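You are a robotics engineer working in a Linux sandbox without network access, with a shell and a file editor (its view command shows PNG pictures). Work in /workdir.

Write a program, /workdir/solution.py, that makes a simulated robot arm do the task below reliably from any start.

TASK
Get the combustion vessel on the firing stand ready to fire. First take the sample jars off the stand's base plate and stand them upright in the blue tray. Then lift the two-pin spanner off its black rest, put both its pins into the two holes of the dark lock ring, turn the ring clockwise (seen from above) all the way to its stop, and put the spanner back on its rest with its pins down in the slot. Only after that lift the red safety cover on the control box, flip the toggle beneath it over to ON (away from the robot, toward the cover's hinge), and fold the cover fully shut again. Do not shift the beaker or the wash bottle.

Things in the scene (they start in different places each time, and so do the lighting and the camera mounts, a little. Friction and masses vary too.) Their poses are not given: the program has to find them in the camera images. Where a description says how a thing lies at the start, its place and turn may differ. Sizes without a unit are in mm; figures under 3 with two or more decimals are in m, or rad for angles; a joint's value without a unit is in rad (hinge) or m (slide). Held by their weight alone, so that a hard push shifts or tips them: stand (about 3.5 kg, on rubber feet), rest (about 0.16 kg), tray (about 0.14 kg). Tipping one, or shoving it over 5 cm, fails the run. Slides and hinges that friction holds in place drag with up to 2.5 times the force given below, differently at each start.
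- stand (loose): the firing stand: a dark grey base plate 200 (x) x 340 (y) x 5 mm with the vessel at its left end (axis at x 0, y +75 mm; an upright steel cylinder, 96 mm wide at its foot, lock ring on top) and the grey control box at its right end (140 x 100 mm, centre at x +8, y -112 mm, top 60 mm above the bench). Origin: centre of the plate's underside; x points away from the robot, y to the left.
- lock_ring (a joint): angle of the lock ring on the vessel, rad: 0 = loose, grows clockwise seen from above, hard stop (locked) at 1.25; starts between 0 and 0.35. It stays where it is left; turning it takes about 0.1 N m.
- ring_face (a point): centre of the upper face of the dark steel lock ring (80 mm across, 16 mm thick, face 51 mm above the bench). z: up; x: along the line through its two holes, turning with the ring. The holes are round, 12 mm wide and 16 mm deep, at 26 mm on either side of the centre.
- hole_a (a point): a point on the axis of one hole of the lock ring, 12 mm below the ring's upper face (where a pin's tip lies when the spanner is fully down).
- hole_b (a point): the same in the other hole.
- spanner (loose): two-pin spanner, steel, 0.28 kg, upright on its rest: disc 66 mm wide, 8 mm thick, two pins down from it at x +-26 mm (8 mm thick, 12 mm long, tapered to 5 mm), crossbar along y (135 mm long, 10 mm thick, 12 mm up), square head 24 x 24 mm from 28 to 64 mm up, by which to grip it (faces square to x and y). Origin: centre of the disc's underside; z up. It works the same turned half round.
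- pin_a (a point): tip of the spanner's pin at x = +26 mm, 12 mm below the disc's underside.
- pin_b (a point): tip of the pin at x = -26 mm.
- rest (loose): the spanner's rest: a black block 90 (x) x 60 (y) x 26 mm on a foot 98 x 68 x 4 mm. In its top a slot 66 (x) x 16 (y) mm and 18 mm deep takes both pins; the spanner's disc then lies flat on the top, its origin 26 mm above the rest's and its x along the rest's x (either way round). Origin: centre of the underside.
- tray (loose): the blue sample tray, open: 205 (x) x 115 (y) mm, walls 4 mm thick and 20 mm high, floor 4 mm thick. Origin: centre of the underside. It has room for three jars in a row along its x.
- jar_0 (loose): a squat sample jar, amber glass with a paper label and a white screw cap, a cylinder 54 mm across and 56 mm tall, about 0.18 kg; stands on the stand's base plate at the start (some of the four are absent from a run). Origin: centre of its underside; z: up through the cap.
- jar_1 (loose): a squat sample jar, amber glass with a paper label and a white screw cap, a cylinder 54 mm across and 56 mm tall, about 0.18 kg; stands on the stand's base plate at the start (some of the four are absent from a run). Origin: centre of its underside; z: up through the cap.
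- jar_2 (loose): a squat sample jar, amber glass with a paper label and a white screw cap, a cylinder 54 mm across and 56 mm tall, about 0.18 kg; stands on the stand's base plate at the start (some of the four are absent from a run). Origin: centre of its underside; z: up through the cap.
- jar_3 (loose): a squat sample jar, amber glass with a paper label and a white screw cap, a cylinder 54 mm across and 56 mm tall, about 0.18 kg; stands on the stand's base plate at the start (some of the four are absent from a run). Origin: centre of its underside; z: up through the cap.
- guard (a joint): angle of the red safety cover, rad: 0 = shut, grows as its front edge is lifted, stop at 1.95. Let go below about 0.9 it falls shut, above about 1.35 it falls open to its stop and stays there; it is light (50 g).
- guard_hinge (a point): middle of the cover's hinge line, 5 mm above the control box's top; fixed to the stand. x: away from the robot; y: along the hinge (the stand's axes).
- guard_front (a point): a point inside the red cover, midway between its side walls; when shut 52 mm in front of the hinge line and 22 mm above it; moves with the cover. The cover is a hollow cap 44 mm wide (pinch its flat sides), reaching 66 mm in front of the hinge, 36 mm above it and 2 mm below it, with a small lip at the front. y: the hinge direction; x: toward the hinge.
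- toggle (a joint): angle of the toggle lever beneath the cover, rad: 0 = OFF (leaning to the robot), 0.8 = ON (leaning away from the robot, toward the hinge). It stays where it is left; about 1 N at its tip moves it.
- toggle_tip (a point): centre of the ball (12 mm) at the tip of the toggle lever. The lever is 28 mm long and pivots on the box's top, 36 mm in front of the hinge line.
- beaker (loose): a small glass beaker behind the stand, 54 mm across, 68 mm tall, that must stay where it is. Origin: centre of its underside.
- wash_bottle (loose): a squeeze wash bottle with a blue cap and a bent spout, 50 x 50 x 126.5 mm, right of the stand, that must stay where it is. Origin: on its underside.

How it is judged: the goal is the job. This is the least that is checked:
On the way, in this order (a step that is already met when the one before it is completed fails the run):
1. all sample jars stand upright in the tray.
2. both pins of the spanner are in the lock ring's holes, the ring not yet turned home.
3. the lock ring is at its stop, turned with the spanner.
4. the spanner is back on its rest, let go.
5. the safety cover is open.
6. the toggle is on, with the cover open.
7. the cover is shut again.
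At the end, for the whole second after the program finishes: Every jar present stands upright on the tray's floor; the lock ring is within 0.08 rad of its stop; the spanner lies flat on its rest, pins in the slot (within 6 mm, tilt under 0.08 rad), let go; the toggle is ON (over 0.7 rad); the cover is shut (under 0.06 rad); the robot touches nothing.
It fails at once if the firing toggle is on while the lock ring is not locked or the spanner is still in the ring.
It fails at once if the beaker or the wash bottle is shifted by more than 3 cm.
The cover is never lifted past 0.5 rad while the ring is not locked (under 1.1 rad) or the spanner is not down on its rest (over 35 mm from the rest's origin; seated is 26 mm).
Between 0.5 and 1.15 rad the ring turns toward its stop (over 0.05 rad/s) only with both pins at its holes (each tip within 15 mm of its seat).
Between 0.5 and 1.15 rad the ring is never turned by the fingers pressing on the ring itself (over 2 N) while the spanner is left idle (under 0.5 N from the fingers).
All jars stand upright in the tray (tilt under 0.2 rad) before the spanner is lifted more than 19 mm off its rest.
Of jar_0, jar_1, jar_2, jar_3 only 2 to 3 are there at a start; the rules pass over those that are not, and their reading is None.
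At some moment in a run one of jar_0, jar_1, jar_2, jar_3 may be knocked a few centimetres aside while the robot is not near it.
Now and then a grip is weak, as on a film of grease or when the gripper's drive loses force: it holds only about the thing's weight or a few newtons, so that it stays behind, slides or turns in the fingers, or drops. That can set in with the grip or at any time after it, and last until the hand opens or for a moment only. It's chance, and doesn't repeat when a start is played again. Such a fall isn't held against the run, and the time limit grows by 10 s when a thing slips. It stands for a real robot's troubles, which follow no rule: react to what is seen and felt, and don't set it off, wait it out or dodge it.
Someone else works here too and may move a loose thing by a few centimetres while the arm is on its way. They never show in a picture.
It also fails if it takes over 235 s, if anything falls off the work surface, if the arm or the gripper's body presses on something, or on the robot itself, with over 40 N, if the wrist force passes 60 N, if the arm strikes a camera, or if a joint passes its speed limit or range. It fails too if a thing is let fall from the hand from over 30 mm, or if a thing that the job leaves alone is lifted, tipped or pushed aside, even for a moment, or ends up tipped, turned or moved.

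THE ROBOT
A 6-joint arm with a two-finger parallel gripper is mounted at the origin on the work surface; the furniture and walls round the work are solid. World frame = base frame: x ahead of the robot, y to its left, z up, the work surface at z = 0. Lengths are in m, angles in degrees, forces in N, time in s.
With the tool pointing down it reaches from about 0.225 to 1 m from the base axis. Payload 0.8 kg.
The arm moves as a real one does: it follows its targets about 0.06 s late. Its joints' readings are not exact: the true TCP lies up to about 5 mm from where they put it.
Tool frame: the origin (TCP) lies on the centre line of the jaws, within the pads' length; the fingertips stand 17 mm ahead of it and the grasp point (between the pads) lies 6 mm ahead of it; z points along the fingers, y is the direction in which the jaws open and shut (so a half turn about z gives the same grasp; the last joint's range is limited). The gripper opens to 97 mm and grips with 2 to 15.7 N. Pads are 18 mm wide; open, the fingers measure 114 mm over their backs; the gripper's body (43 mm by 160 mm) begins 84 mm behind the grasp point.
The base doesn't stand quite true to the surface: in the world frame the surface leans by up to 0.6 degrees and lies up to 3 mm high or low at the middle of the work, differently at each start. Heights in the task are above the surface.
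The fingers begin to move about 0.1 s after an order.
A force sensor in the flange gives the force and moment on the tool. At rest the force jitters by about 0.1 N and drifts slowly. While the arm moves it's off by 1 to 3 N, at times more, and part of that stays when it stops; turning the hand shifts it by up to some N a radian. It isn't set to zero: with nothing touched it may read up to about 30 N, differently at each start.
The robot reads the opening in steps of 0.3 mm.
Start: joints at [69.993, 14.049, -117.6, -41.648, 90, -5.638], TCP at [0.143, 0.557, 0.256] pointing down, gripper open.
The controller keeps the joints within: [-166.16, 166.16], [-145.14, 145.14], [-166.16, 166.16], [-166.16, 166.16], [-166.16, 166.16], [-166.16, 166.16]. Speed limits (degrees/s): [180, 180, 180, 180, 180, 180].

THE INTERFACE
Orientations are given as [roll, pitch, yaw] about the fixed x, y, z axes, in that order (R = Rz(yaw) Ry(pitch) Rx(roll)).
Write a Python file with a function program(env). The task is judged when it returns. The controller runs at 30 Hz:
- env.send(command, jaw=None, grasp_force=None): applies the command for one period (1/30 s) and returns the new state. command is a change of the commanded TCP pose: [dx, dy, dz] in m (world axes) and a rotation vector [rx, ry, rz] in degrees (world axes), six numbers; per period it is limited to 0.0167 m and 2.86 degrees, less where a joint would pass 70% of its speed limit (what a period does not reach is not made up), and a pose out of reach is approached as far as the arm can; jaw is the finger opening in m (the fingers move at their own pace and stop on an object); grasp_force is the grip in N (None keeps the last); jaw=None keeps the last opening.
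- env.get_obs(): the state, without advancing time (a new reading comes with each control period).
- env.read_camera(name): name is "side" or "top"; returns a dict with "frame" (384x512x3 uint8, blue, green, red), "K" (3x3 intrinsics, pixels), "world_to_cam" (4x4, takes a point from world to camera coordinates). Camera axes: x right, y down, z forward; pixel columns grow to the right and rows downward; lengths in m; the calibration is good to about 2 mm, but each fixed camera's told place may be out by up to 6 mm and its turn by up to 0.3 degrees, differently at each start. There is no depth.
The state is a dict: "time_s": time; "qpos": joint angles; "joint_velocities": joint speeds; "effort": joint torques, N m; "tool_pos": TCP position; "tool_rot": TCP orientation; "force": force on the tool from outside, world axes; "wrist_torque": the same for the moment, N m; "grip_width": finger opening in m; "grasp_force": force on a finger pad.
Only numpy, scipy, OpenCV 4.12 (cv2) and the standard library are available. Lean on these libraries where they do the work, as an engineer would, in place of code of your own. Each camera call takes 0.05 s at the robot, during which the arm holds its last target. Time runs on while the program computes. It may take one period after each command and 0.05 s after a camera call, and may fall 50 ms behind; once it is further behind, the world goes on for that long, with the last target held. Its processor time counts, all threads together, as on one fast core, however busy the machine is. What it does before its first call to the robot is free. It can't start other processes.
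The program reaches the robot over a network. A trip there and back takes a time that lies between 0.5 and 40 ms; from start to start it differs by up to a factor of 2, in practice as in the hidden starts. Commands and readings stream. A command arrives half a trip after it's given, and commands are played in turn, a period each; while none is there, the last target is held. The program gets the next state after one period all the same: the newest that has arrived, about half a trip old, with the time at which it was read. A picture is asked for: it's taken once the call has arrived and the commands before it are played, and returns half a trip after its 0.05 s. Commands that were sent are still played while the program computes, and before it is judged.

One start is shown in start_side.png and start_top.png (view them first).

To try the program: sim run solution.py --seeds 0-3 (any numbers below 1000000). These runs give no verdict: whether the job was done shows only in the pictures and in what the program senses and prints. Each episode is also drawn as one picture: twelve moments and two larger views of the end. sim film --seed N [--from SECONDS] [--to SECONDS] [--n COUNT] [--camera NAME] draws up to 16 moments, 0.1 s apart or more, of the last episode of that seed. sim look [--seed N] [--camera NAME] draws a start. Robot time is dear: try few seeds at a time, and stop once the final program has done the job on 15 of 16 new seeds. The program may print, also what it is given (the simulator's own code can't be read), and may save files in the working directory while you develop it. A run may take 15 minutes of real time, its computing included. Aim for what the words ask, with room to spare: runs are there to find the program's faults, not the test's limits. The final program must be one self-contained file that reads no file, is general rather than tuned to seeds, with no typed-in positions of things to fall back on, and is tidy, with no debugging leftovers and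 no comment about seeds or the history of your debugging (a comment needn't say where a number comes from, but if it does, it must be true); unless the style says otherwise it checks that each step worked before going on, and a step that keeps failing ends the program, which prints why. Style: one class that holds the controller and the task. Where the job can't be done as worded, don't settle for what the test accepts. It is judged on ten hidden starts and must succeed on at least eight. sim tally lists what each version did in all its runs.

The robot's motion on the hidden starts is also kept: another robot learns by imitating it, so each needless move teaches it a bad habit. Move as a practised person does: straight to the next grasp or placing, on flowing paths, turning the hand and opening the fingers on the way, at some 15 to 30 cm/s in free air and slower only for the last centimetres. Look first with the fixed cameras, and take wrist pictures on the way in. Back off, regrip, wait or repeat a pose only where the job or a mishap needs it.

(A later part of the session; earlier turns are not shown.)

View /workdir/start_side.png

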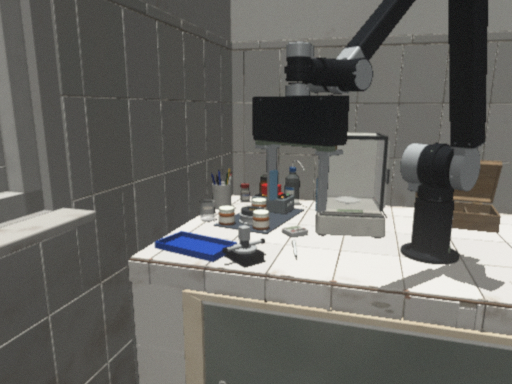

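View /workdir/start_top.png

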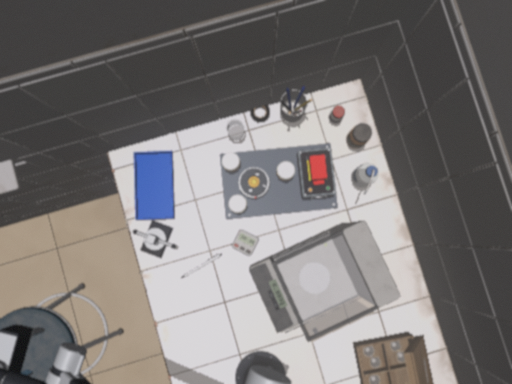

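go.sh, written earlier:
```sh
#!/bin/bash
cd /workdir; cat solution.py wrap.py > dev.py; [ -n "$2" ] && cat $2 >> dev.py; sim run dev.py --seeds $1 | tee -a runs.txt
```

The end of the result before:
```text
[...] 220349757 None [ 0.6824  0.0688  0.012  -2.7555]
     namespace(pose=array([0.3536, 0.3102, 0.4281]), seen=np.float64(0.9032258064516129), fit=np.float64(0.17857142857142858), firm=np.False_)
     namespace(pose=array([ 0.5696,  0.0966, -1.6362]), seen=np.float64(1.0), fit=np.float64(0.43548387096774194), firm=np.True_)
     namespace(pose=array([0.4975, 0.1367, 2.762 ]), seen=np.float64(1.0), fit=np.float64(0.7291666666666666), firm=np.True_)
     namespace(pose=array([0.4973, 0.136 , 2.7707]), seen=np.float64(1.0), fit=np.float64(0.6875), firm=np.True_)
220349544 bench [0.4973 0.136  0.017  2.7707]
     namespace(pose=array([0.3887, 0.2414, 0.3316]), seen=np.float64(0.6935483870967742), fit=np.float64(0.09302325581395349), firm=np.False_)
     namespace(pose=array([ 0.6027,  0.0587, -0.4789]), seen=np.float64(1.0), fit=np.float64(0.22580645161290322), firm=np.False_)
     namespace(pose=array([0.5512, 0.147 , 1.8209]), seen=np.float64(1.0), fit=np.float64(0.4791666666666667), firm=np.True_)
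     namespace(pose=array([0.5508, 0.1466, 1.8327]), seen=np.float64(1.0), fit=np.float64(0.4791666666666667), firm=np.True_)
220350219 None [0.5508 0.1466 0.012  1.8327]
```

```bash
cd /workdir && cat -n solution.py | sed -n 1,480p
```

```bash
cd /workdir && cat -n solution.py | sed -n 481,1000p
```

```bash
cd /workdir && cat go.sh wrap.py i_jar.py i_sp.py lg.py rep.py fin.py ed.py; cat runs.txt | tail -30
```

```text
     1	"""Get the combustion vessel on the firing stand ready to fire.
     2	
     3	Things are found by fitting their outlines to the top camera's picture. The same
     4	pictures show the bright top plate of the gripper, which ties the camera to the arm.
     5	Plans are made in the camera's world frame and converted to the arm's when sent.
     6	
     7	A thing's pose is (x, y, yaw). The hand's pose is (x, y, z, yaw, lean), where lean tips
     8	the wrist toward the tool's x axis, about the line along which the jaws shut.
     9	Units: m, rad, N, s.
    10	"""
    11	from collections import deque
    12	from types import SimpleNamespace
    13	
    14	import cv2
    15	import numpy as np
    16	from scipy.ndimage import gaussian_filter1d, maximum_filter
    17	from scipy.spatial.distance import cdist
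    18	from scipy.spatial.transform import Rotation
    19	
    20	RATE = 30
    21	FREE_SPEED, NEAR_SPEED, TOUCH_SPEED = 0.27, 0.12, 0.025
    22	TURN_SPEED = np.radians(75)
    23	FIRM_GRIP, COVER_GRIP, TOGGLE_GRIP = 15.7, 4.0, 7.0
    24	TRIES = 4
    25	YAWS = np.radians(np.arange(-80, 120, 10))
    26	KEEP = np.nan  # an axis that a move leaves as it is
    27	
    28	FINGERTIP = 0.017
    29	JAR_RADIUS, JAR_HEIGHT, JAR_JAW, TRAY_JAW = 0.027, 0.056, 0.074, 0.066
    30	JAR_GRIP = 0.042  # TCP above the jar's underside
    31	PLATE_TOP, TRAY_FLOOR, REST_TOP, RING_TOP, BOX_TOP = 0.005, 0.004, 0.026, 0.051, 0.060
    32	TRAY_INSIDE = np.array([0.0985, 0.0535])  # half sizes
    33	HEAD_WIDTH, HEAD_TOP, PIN_LENGTH, SPANNER_JAW = 0.024, 0.064, 0.012, 0.050
    34	SPANNER_GRIP = 0.047  # TCP above the disc's underside
    35	SEATED = 0.006  # the pins are in if it comes to bear less than this above its seat
    36	SPANNER_TIP = np.radians(16)  # its tilt on the bench, resting on its pins and one knob
    37	COVER_WIDTH, COVER_JAW, COVER_STOP = 0.044, 0.066, 1.95
    38	RING_TRAVEL = 1.25
    39	LEVER, BALL, TOGGLE_JAW = 0.028, 0.012, 0.030
    40	TOGGLE_THROW = 0.4  # the lever's tilt from upright, either way
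    41	
    42	# In the stand's frame.
    43	VESSEL = np.array([0.0, 0.075])
    44	HINGE = np.array([0.051, -0.112, 0.065])
    45	HOLES_LOCKED = -np.pi / 2  # direction of the line through the holes, ring at its stop
    46	
    47	GREY, WARM = 0, 1  # picture channels: brightness, and red minus blue
    48	
    49	
    50	def turn(angle):
    51	    c, s = np.cos(angle), np.sin(angle)
    52	    return np.array([[c, -s], [s, c]])
    53	
    54	
    55	def to_world(pose, xy):
    56	    return np.asarray(xy) @ turn(pose[2]).T + pose[:2]
    57	
    58	
    59	def to_local(pose, xy):
    60	    return (np.asarray(xy) - pose[:2]) @ turn(pose[2])
    61	
    62	
    63	def nearest_half_turn(angle, near):
    64	    return near + (angle - near + np.pi / 2) % np.pi - np.pi / 2
    65	
    66	
    67	def hand_rotation(poses):
    68	    poses = np.asarray(poses)
    69	    roll = np.full(poses.shape[:-1], np.pi)
    70	    return Rotation.from_euler("xyz", np.stack([roll, poses[..., 4], poses[..., 3]], -1))
    71	
    72	
    73	# An outline is an array of edge points, one per row: x, y, outward normal (2), height
    74	# when it faces the camera, height when it faces away, channel, sign of the step outward.
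    75	def box_edges(size, heights, channel, sign, centre=(0, 0), step=0.005):
    76	    rows = []
    77	    for axis in (0, 1):
    78	        half = size[1 - axis] / 2 - 0.004
    79	        for side in (-1, 1):
    80	            for along in np.linspace(-half, half, int(2 * half / step) + 1):
    81	                point, normal = np.zeros(2), np.zeros(2)
    82	                point[axis], point[1 - axis], normal[axis] = side * size[axis] / 2, along, side
    83	                rows.append([*(point + centre), *normal, *heights, channel, sign])
    84	    return np.array(rows)
    85	
    86	
    87	def round_edges(radius, heights, channel, sign, centre=(0, 0), count=32):
    88	    angles = np.arange(count) * 2 * np.pi / count
    89	    normals = np.c_[np.cos(angles), np.sin(angles)]
    90	    return np.c_[radius * normals + centre, normals, np.tile([*heights, channel, sign], (count, 1))]
    91	
    92	
    93	def make_outlines():
    94	    rest = box_edges((0.096, 0.066), (0, 0.004), GREY, 1, step=0.003)
    95	    disc = round_edges(0.033, (0.034, 0.034), GREY, -1, count=60)
    96	    knobs = [round_edges(0.006, (0.038, 0.038), GREY, 1, (0, y), 12) for y in (-0.061, 0.061)]
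    97	    marker = box_edges((0.0382, 0.1473), (0, 0), GREY, -1, step=0.003)
    98	    case = np.vstack([box_edges((0.180, 0.172), (0.3, 0.3), GREY, -1, step=0.015),
    99	                      box_edges((0.200, 0.192), (0.3, 0.3), GREY, 1, step=0.015)])
   100	    wall = np.array([[0, y, 1, 0, 0, 0, GREY, -1] for y in np.linspace(-0.3, 0.3, 40)])
   101	    lying_jar = [[x, y, 1, 0, *[JAR_RADIUS + np.sqrt(JAR_RADIUS ** 2 - y ** 2)] * 2, channel, sign * flip]
   102	                 for x, sign in ((-0.0215, 1), (0.0015, -1), (0.010, 1)) for y in np.linspace(-0.02, 0.02, 6)
   103	                 for channel, flip in ((GREY, 1), (WARM, -1))]
   104	    lying_jar += [[x, side * JAR_RADIUS, 0, side, JAR_RADIUS, JAR_RADIUS, *edge] for side in (-1, 1) for x, *edge in
   105	                  [(x, GREY, -1) for x in (-0.017, -0.012, -0.007, -0.002, 0.015, 0.02, 0.025)]
   106	                  + [(x, WARM, -1) for x in (-0.025, 0.004, 0.007)]]
   107	    return SimpleNamespace(
   108	        lying_jar=np.array(lying_jar),
   109	        tipped_spanner=np.vstack([round_edges(0.006, (0.006, 0.006), GREY, 1, (0, 0.062), 14),
   110	                                  round_edges(0.006, (0.040, 0.040), GREY, 1, (0, -0.055), 14),
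   111	                                  box_edges((0.024, 0.024), (0.073, 0.073), GREY, -1, (0, 0.0176), 0.004)]),
   112	        stand=np.vstack([box_edges((0.2, 0.34), (0, PLATE_TOP), GREY, 1, step=0.01),
   113	                         round_edges(0.0167, (RING_TOP, RING_TOP), WARM, -1, VESSEL)]),
   114	        tray=box_edges((0.202, 0.112), (0, 0.02), WARM, 1, step=0.008),
   115	        rest=rest[abs(rest[:, 0]) > 0.024],
   116	        spanner=np.vstack([disc[abs(disc[:, 2]) > 0.55], *knobs]),
   117	        jar=round_edges(0.0261, (0.0605, 0.0605), GREY, -1),
   118	        marker=marker[abs(marker[:, 1]) > 0.035],
   119	        balance=case[case[:, 3] > -0.5],
   120	        wall=wall)
   121	
   122	
   123	OUTLINES = make_outlines()
   124	MARKER_HEIGHT, MARKER_SKEW = 0.153, np.radians(-1.0)
   125	
   126	
   127	class FiringPrep:
   128	    def __init__(self, env):
   129	        self.env = env
   130	        self.obs = env.get_obs()
   131	        self.command = self.hand()
   132	        self.sent = Rotation.from_euler("xyz", self.obs["tool_rot"], degrees=True)
   133	        self.queue = np.zeros((0, 5))  # the coming periods' changes of the command
   134	        self.jaw, self.grip = None, FIRM_GRIP
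   135	        self.forces = deque([self.wrench()], maxlen=10)
   136	        self.speed = 0.0
   137	        self.sightings = []  # marker position, its offset in the picture, uncertainty
   138	        self.fixtures = [(np.zeros(3), (0, 0), 0.1, 0.3)]  # solids for the arm to avoid; first its own base
   139	        self.view = None
   140	        self.stand = self.tray = self.rest = None
   141	        self.jars, self.jar_count = [], 0  # where the standing jars are, and how many there should be
   142	        self.stray = None  # where a jar that has gone missing was last
   143	        self.ring = None  # the lock ring's angle
   144	        self.spanner_on = "rest"  # or "hand", "ring", "bench", or None while it is lost
   145	        self.spanner = None  # x, y, height and yaw of its origin, as last found
   146	        self.held_at = np.zeros(2)  # a held thing's origin from the TCP: along the hand's yaw, and up
   147	        self.carry_lean = 0.0  # the hand's lean at which the held thing is upright
   148	
   149	    # ------------------------------------------------------------------ motion
   150	
   151	    def hand(self):
   152	        _, lean, yaw = np.radians(self.obs["tool_rot"])
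   153	        return np.array([*self.obs["tool_pos"], yaw, lean])
   154	
   155	    def wrench(self):
   156	        return np.r_[self.obs["force"], self.obs["wrist_torque"]]
   157	
   158	    def felt(self, count=2):
   159	        return np.mean(list(self.forces)[-count:], axis=0)
   160	
   161	    def goal(self):
   162	        return self.command + self.queue.sum(0)
   163	
   164	    def tick(self):
   165	        """Play one period of the queued motion."""
   166	        step = self.queue[0].copy() if len(self.queue) else np.zeros(5)
   167	        self.queue = self.queue[1:]
   168	        excess = max(np.linalg.norm(step[:3]) / 0.014, np.linalg.norm(step[3:]) / np.radians(2.8))
   169	        if excess > 1:
   170	            self.enqueue([step * (1 - 1 / excess)])
   171	            step /= excess
   172	        self.command = self.command + step
   173	        rotation = hand_rotation(self.command)
   174	        before = self.obs["tool_pos"]
   175	        self.obs = self.env.send(np.r_[step[:3], (rotation * self.sent.inv()).as_rotvec(degrees=True)],
   176	                                 jaw=self.jaw, grasp_force=self.grip)
   177	        self.sent = rotation
   178	        self.speed = np.linalg.norm(self.obs["tool_pos"] - before) * RATE
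   179	        self.forces.append(self.wrench())
   180	
   181	    def enqueue(self, steps):
   182	        self.queue = np.pad(self.queue, ((0, max(0, len(steps) - len(self.queue))), (0, 0)))
   183	        self.queue[:len(steps)] += steps
   184	
   185	    def aim(self, target, speed=FREE_SPEED, turn_speed=TURN_SPEED):
   186	        """Blend a smooth stroke into the queued motion, so that it ends at target."""
   187	        delta = np.nan_to_num(np.asarray(target, float) - self.goal())
   188	        length, angle = np.linalg.norm(delta[:3]), np.linalg.norm(delta[3:])
   189	        cruise = max(length / speed, angle / turn_speed)
   190	        ramp = min(0.1 + 1.1 * speed, 0.1 + np.sqrt(max(length, 0.1 * angle)))
   191	        profile = np.convolve(np.ones(max(1, int(np.ceil(cruise * RATE)))),
   192	                              np.hanning(int(ramp * RATE) + 2)[1:-1])
   193	        self.enqueue(np.outer(profile / profile.sum(), delta))
   194	
   195	    def aim_height(self, z, speed=FREE_SPEED):
   196	        self.aim([KEEP, KEEP, z, KEEP, KEEP], speed)
   197	
   198	    def play(self, until=lambda: False):
   199	        """Play the queued motion; True if until() came true before its end."""
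   200	        while not until():
   201	            if not len(self.queue):
   202	                return False
   203	            self.tick()
   204	        return True
   205	
   206	    def hold(self, seconds, until=lambda: False):
   207	        for _ in range(round(seconds * RATE)):
   208	            if until():
   209	                return True
   210	            self.tick()
   211	        return until()
   212	
   213	    def halt(self):
   214	        """Drop the queued motion and stay where the arm is."""
   215	        self.queue = np.zeros((0, 5))
   216	        self.enqueue([np.r_[self.obs["tool_pos"] - self.command[:3], 0, 0]])
   217	
   218	    def way_left(self):
   219	        left = self.queue.sum(0)
   220	        return max(np.linalg.norm(left[:2]), 0.1 * np.linalg.norm(left[3:]))
   221	
   222	    def rise(self, clear, abort=lambda: False):
   223	        """Start upward, and return when the hand may begin to move sideways."""
   224	        if self.goal()[2] < clear + 0.011:
   225	            self.aim_height(clear + 0.012)
   226	        self.play(lambda: self.command[2] > clear - 0.012 or abort())
   227	
   228	    def travel(self, plan, clear, looks=(), abort=lambda: False):
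   229	        """Arch over to just above the pose plan(), with the TCP at least at height clear.
   230	
   231	        A picture is taken, and the plan renewed, at each distance in looks. Returns the pose,
   232	        with the last of the way still queued so that the descent blends in; None if aborted.
   233	        """
   234	        top = clear + 0.012
   235	        self.rise(clear, abort)
   236	        for distance in (np.inf, *looks):
   237	            self.play(lambda: self.way_left() <= distance + 1e-6 or abort())
   238	            if abort():
   239	                return None
   240	            if distance in looks:
   241	                self.look()
   242	            target = plan()
   243	            self.aim([*target[:2], top, *target[3:]])
   244	        self.play(lambda: self.way_left() < 0.006 or abort())
   245	        return None if abort() else target
   246	
   247	    def reach(self, target, speed=NEAR_SPEED):
   248	        """Bring the open hand to target; False if a finger runs into something."""
   249	        zero = self.felt(8)
   250	        self.aim(target, speed)
   251	        if self.play(lambda: np.linalg.norm((self.felt() - zero)[:3]) > 9):
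   252	            self.halt()
   253	            return False
   254	        return True
   255	
   256	    def touch_down(self, z, slow_from, force):
   257	        """Lower what is held until it bears on something, creeping from slow_from above z.
   258	
   259	        Returns how far above z that was, or None if nothing firm was felt.
   260	        """
   261	        zero = self.felt(10)[2]
   262	
   263	        def bearing():
   264	            return self.felt()[2] - zero > force
   265	
   266	        if self.goal()[2] > z + slow_from:
   267	            self.aim_height(z + slow_from, NEAR_SPEED)
   268	        self.play(lambda: self.felt()[2] - zero > force + 3 or self.command[2] < z + slow_from + 0.004)
   269	        if self.felt()[2] - zero <= force + 3:
   270	            self.aim_height(z - 0.014, TOUCH_SPEED)
   271	        touched = self.play(bearing)
   272	        self.halt()
   273	        return self.obs["tool_pos"][2] - z if touched else None
   274	
   275	    def close_on(self, width, force):
   276	        """Shut the fingers, taking a picture meanwhile; True if they hold something that wide.
   277	
   278	        A grip that does not come up to its force is opened and taken again.
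   279	        """
   280	        opening = self.jaw
   281	        for _ in range(2):
   282	            self.jaw, self.grip = 0.0, force
   283	            self.hold(0.15)
   284	            self.look()
   285	            if self.hold(0.7, lambda: self.obs["grasp_force"] > 0.8 * force and self.holds(width)):
   286	                return True
   287	            if not self.holds(width):
   288	                return False
   289	            self.release(opening)
   290	            self.hold(0.1)
   291	        return False
   292	
   293	    def holds(self, width):
   294	        return abs(self.obs["grip_width"] - width) < 0.004
   295	
   296	    def release(self, opening):
   297	        start = self.obs["grip_width"]
   298	        self.jaw = opening
   299	        self.hold(0.8, lambda: self.obs["grip_width"] > min(start + 0.004, opening - 0.002))
   300	
   301	    def stand_back(self, around=0.09):
   302	        """After a mishap: take the hand up, and aside until the camera sees round the spot."""
   303	        self.halt()
   304	        spot = self.hand()
   305	        self.aim_height(max(0.16, spot[2]))
   306	        self.play(lambda: self.command[2] > 0.13)
   307	        bearing = max(np.arctan2(pose[1], pose[0]) for pose in (self.tray, self.rest)) + 0.4
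   308	        aside = np.r_[np.linalg.norm(self.tray[:2]) * turn(bearing)[:, 0], self.goal()[2:]]
   309	        circle = spot[:2] + around * OUTLINES.jar[:, 2:4]
   310	        watched = np.c_[np.vstack([circle, (circle + spot[:2]) / 2]), np.full(2 * len(circle), 0.04)]
   311	        for pose in np.linspace(self.goal(), aside, 9)[1:]:
   312	            centres, radii = self.arm_balls(pose, self.obs["grip_width"])
   313	            if not self.sample(self.view, self.mask_of(self.view, centres[0], radii + 0.008), watched, False).any():
   314	                break
   315	        self.aim(pose)
   316	        self.play()
   317	        self.hold(0.1)
   318	        self.look()
   319	
   320	    # ---------------------------------------------------------------- geometry
   321	
   322	    @staticmethod
   323	    def arm_balls(poses, opening):
   324	        """Balls that fill the hand and the arm up to the elbow: centres per pose, and radii."""
   325	        poses = np.atleast_2d(poses)
   326	        parts = [(x, side * (opening / 2 + 0.0043), z, 0.005)
   327	                 for x in (-0.0045, 0.0045) for side in (-1, 1) for z in (0.012, 0, -0.015, -0.03, -0.05)]
   328	        parts += [(x, y, z, 0.013) for x in (-0.012, 0.012) for y in np.linspace(-0.07, 0.07, 8)
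   329	                  for z in (-0.082, -0.143)]
   330	        parts += [(0, 0, z, 0.022) for z in (-0.17, -0.195, -0.22)]
   331	        parts = np.array(parts)
   332	        rotations = hand_rotation(poses).as_matrix()
   333	        hand = poses[:, None, :3] + parts[:, :3] @ rotations.transpose(0, 2, 1)
   334	
   335	        up, axis = np.array([0, 0, 1.0]), -rotations[:, :, 2]
   336	        flange = poses[:, :3] + 0.1941 * axis
   337	        swing = np.arctan2(flange[:, 1], flange[:, 0]) - np.arcsin(0.0565 / np.hypot(*flange[:, :2].T))
   338	        out = np.c_[np.cos(swing), np.sin(swing), 0 * swing]
   339	        left = np.cross(up, out)
   340	        link = np.cross(left, axis)
   341	        wrist = flange - 0.1476 * link / np.linalg.norm(link, axis=1, keepdims=True)
   342	        radius, rise = (wrist * out).sum(1), wrist[:, 2] - 0.2455
   343	        span = np.hypot(radius, rise)
   344	        slope = np.arctan2(rise, radius) + np.arccos(
   345	            np.clip((0.4905 ** 2 + span ** 2 - 0.4089 ** 2) / (2 * 0.4905 * span), -1, 1))
   346	        elbow = (0.4905 * np.cos(slope)[:, None] * out + 0.0115 * left
   347	                 + (0.2455 + 0.4905 * np.sin(slope))[:, None] * up)
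   348	        limbs = [(flange, wrist, 7, 0.022), (wrist, wrist - 0.095 * left, 6, 0.030),
   349	                 (wrist - 0.045 * left, elbow, 18, 0.022)]
   350	        centres = [hand] + [np.linspace(a, b, count, axis=1) for a, b, count, _ in limbs]
   351	        radii = [parts[:, 3]] + [np.full(count, r) for _, _, count, r in limbs]
   352	        return np.concatenate(centres, axis=1), np.concatenate(radii)
   353	
   354	    def obstacles(self, skip=None):
   355	        """Upright solids near the work as (pose, half sizes, corner radius, height)."""
   356	        def on_stand(centre, *solid):
   357	            return (np.r_[to_world(self.stand, centre), self.stand[2]], *solid)
   358	
   359	        solids = [on_stand(VESSEL, (0, 0), 0.048, 0.036), on_stand(VESSEL, (0, 0), 0.040, RING_TOP),
   360	                  on_stand((0.008, -0.112), (0.07, 0.05), 0, BOX_TOP),
   361	                  on_stand((0.019, -0.112), (0.035, 0.022), 0, 0.101),
   362	                  (self.rest, (0.049, 0.034), 0, 0.034), (self.tray, (0.1025, 0.0575), 0, 0.016)]
   363	        if self.spanner_on == "rest":
   364	            solids += [(self.rest, (0, 0), 0.017, REST_TOP + HEAD_TOP), (self.rest, (0, 0.061), 0.007, 0.045)]
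   365	        solids += [(np.r_[jar, 0], (0, 0), JAR_RADIUS, PLATE_TOP + JAR_HEIGHT) for jar in self.jars
   366	                   if skip is None or np.linalg.norm(jar - skip) > JAR_RADIUS]
   367	        return solids
   368	
   369	    def beaker_zone(self):
   370	        """The glass beaker hardly shows, so the fingers keep out of the strip behind the stand."""
   371	        return [(np.r_[to_world(self.stand, (0.165, 0.05)), self.stand[2]], (0.05, 0.2), 0, 0.07)]
   372	
   373	    def clearance(self, poses, opening, solids):
   374	        """The least gap between the robot and the solids, for each pose of the hand."""
   375	        centres, radii = self.arm_balls(poses, opening)
   376	        gap = np.full(len(centres), np.inf)
   377	        for pose, half, corner, height in solids:
   378	            beyond = np.abs(to_local(pose, centres[..., :2].reshape(-1, 2))) - half
   379	            flat = np.hypot(*np.maximum(beyond, 0).T) + np.minimum(np.maximum(*beyond.T), 0) - corner
   380	            flat, above = flat.reshape(centres.shape[:2]), centres[..., 2] - height
   381	            distance = (np.hypot(np.maximum(flat, 0), np.maximum(above, 0))
   382	                        + np.minimum(np.maximum(flat, above), 0))
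   383	            gap = np.minimum(gap, (distance - radii).min(1))
   384	        return gap
   385	
   386	    def crowding(self, poses, opening, solids=()):
   387	        """How far each pose falls short of the room wanted round the hand and the arm."""
   388	        return (np.maximum(0, 0.010 - self.clearance(poses, opening, solids))
   389	                + np.maximum(0, 0.018 - self.clearance(poses, opening, self.fixtures)))
   390	
   391	    def holding_pose(self, origin, yaw):
   392	        """The hand's pose, at that yaw, that has the held thing upright at origin."""
   393	        xy = origin[:2] - self.held_at[0] * turn(yaw)[:, 0]
   394	        return np.r_[xy, origin[2] - self.held_at[1], yaw, self.carry_lean]
   395	
   396	    def support(self, xy):
   397	        """Height of the surface at a place."""
   398	        if np.linalg.norm(to_local(self.stand, xy) - VESSEL) < 0.03:
   399	            return RING_TOP
   400	        for pose, half, height in ((self.rest, (0.045, 0.03), REST_TOP), (self.tray, TRAY_INSIDE, TRAY_FLOOR),
   401	                                   (self.stand, (0.1, 0.17), PLATE_TOP)):
   402	            if (abs(to_local(pose, xy)) < half).all():
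   403	                return height
   404	        return 0.0
   405	
   406	    def height_to_clear(self, start, end, reach, skip=None):
   407	        """Height of the tallest thing within reach of the straight way from start to end."""
   408	        way = np.linspace(start[:2], end[:2], 25)
   409	        tallest = 0.022  # the tray's walls, and small things lying on the bench
   410	        for pose, half, corner, height in self.obstacles(skip):
   411	            gaps = np.hypot(*np.maximum(np.abs(to_local(pose, way)) - half, 0).T) - corner
   412	            if gaps.min() < reach:
   413	                tallest = max(tallest, height)
   414	        return tallest
   415	
   416	    def camera_offset(self, point):
   417	        """Where the top camera sees a point, less where the arm's readings put it."""
   418	        if not self.sightings:
   419	            return np.zeros(2)
   420	        places, offsets, noise = (np.array(column) for column in zip(*self.sightings))
   421	
   422	        def covariance(a, b):
   423	            slopes = np.array([0.008, 0.008, 0.003])
   424	            a, b = a - places.mean(0), b - places.mean(0)
   425	            return (0.008 ** 2 + (a * slopes) @ (b * slopes).T
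   426	                    + 0.0006 ** 2 * np.exp(-cdist(a[:, :2], b[:, :2], "sqeuclidean") / 0.2 ** 2))
   427	
   428	        weights = np.linalg.solve(covariance(places, places) + np.diag(noise ** 2), offsets)
   429	        return (covariance(np.array([point[:3]]), places) @ weights)[0]
   430	
   431	    def for_arm(self, pose):
   432	        return np.r_[pose[:2] - self.camera_offset(pose), pose[2:]]
   433	
   434	    def for_camera(self, pose):
   435	        return np.r_[pose[:2] + self.camera_offset(pose), pose[2:]]
   436	
   437	    # ------------------------------------------------------------------ vision
   438	
   439	    def picture(self, name):
   440	        shot = self.env.read_camera(name)
   441	        self.obs = self.env.get_obs()
   442	        blue, green, red = cv2.split(shot["frame"].astype(np.float32))
   443	        channels = [cv2.GaussianBlur(c, (0, 0), 0.6) for c in ((blue + green + red) / 3, red - blue)]
   444	        return SimpleNamespace(frame=shot["frame"], channels=channels, slopes={},
   445	                               matrix=shot["K"] @ shot["world_to_cam"][:3], focal=shot["K"][0, 0],
   446	                               eye=np.linalg.inv(shot["world_to_cam"])[:3, 3], hidden=None)
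   447	
   448	    @staticmethod
   449	    def project(view, points):
   450	        pixels = points @ view.matrix[:, :3].T + view.matrix[:, 3]
   451	        return (pixels[..., :2] / pixels[..., 2:]).astype(np.float32)
   452	
   453	    @staticmethod
   454	    def unproject(view, pixel, z):
   455	        m = view.matrix
   456	        point = np.linalg.solve(np.c_[m[:, :2], m[:, 2] * z + m[:, 3]], [*pixel, 1])
   457	        return point[:2] / point[2]
   458	
   459	    def mask_of(self, view, centres, radii):
   460	        mask = np.zeros(view.frame.shape[:2], np.uint8)
   461	        depths = centres @ view.matrix[2, :3] + view.matrix[2, 3]
   462	        for pixel, size in zip(self.project(view, centres), view.focal * radii / depths):
   463	            cv2.circle(mask, (round(pixel[0]), round(pixel[1])), round(size), 1, -1)
   464	        return mask
   465	
   466	    def sample(self, view, image, points, smooth=True):
   467	        pixels = self.project(view, points)
   468	        values = cv2.remap(image, pixels.reshape(-1, pixels.shape[-2], 2), None,
   469	                           cv2.INTER_CUBIC if smooth else cv2.INTER_NEAREST, borderMode=cv2.BORDER_REPLICATE)
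   470	        return values.reshape(pixels.shape[:-1])
   471	
   472	    @staticmethod
   473	    def place_outline(view, outline, pose):
   474	        xy, normals = to_world(pose, outline[:, :2]), outline[:, 2:4] @ turn(pose[2]).T
   475	        facing = ((view.eye[:2] - xy) * normals).sum(1) > 0
   476	        return np.c_[xy, np.where(facing, outline[:, 4], outline[:, 5])], np.c_[normals, 0 * facing]
   477	
   478	    @staticmethod
   479	    def edge_directions(view, channel):
   480	        """The picture's gradient, levelled off so that faint and strong edges count alike."""
```

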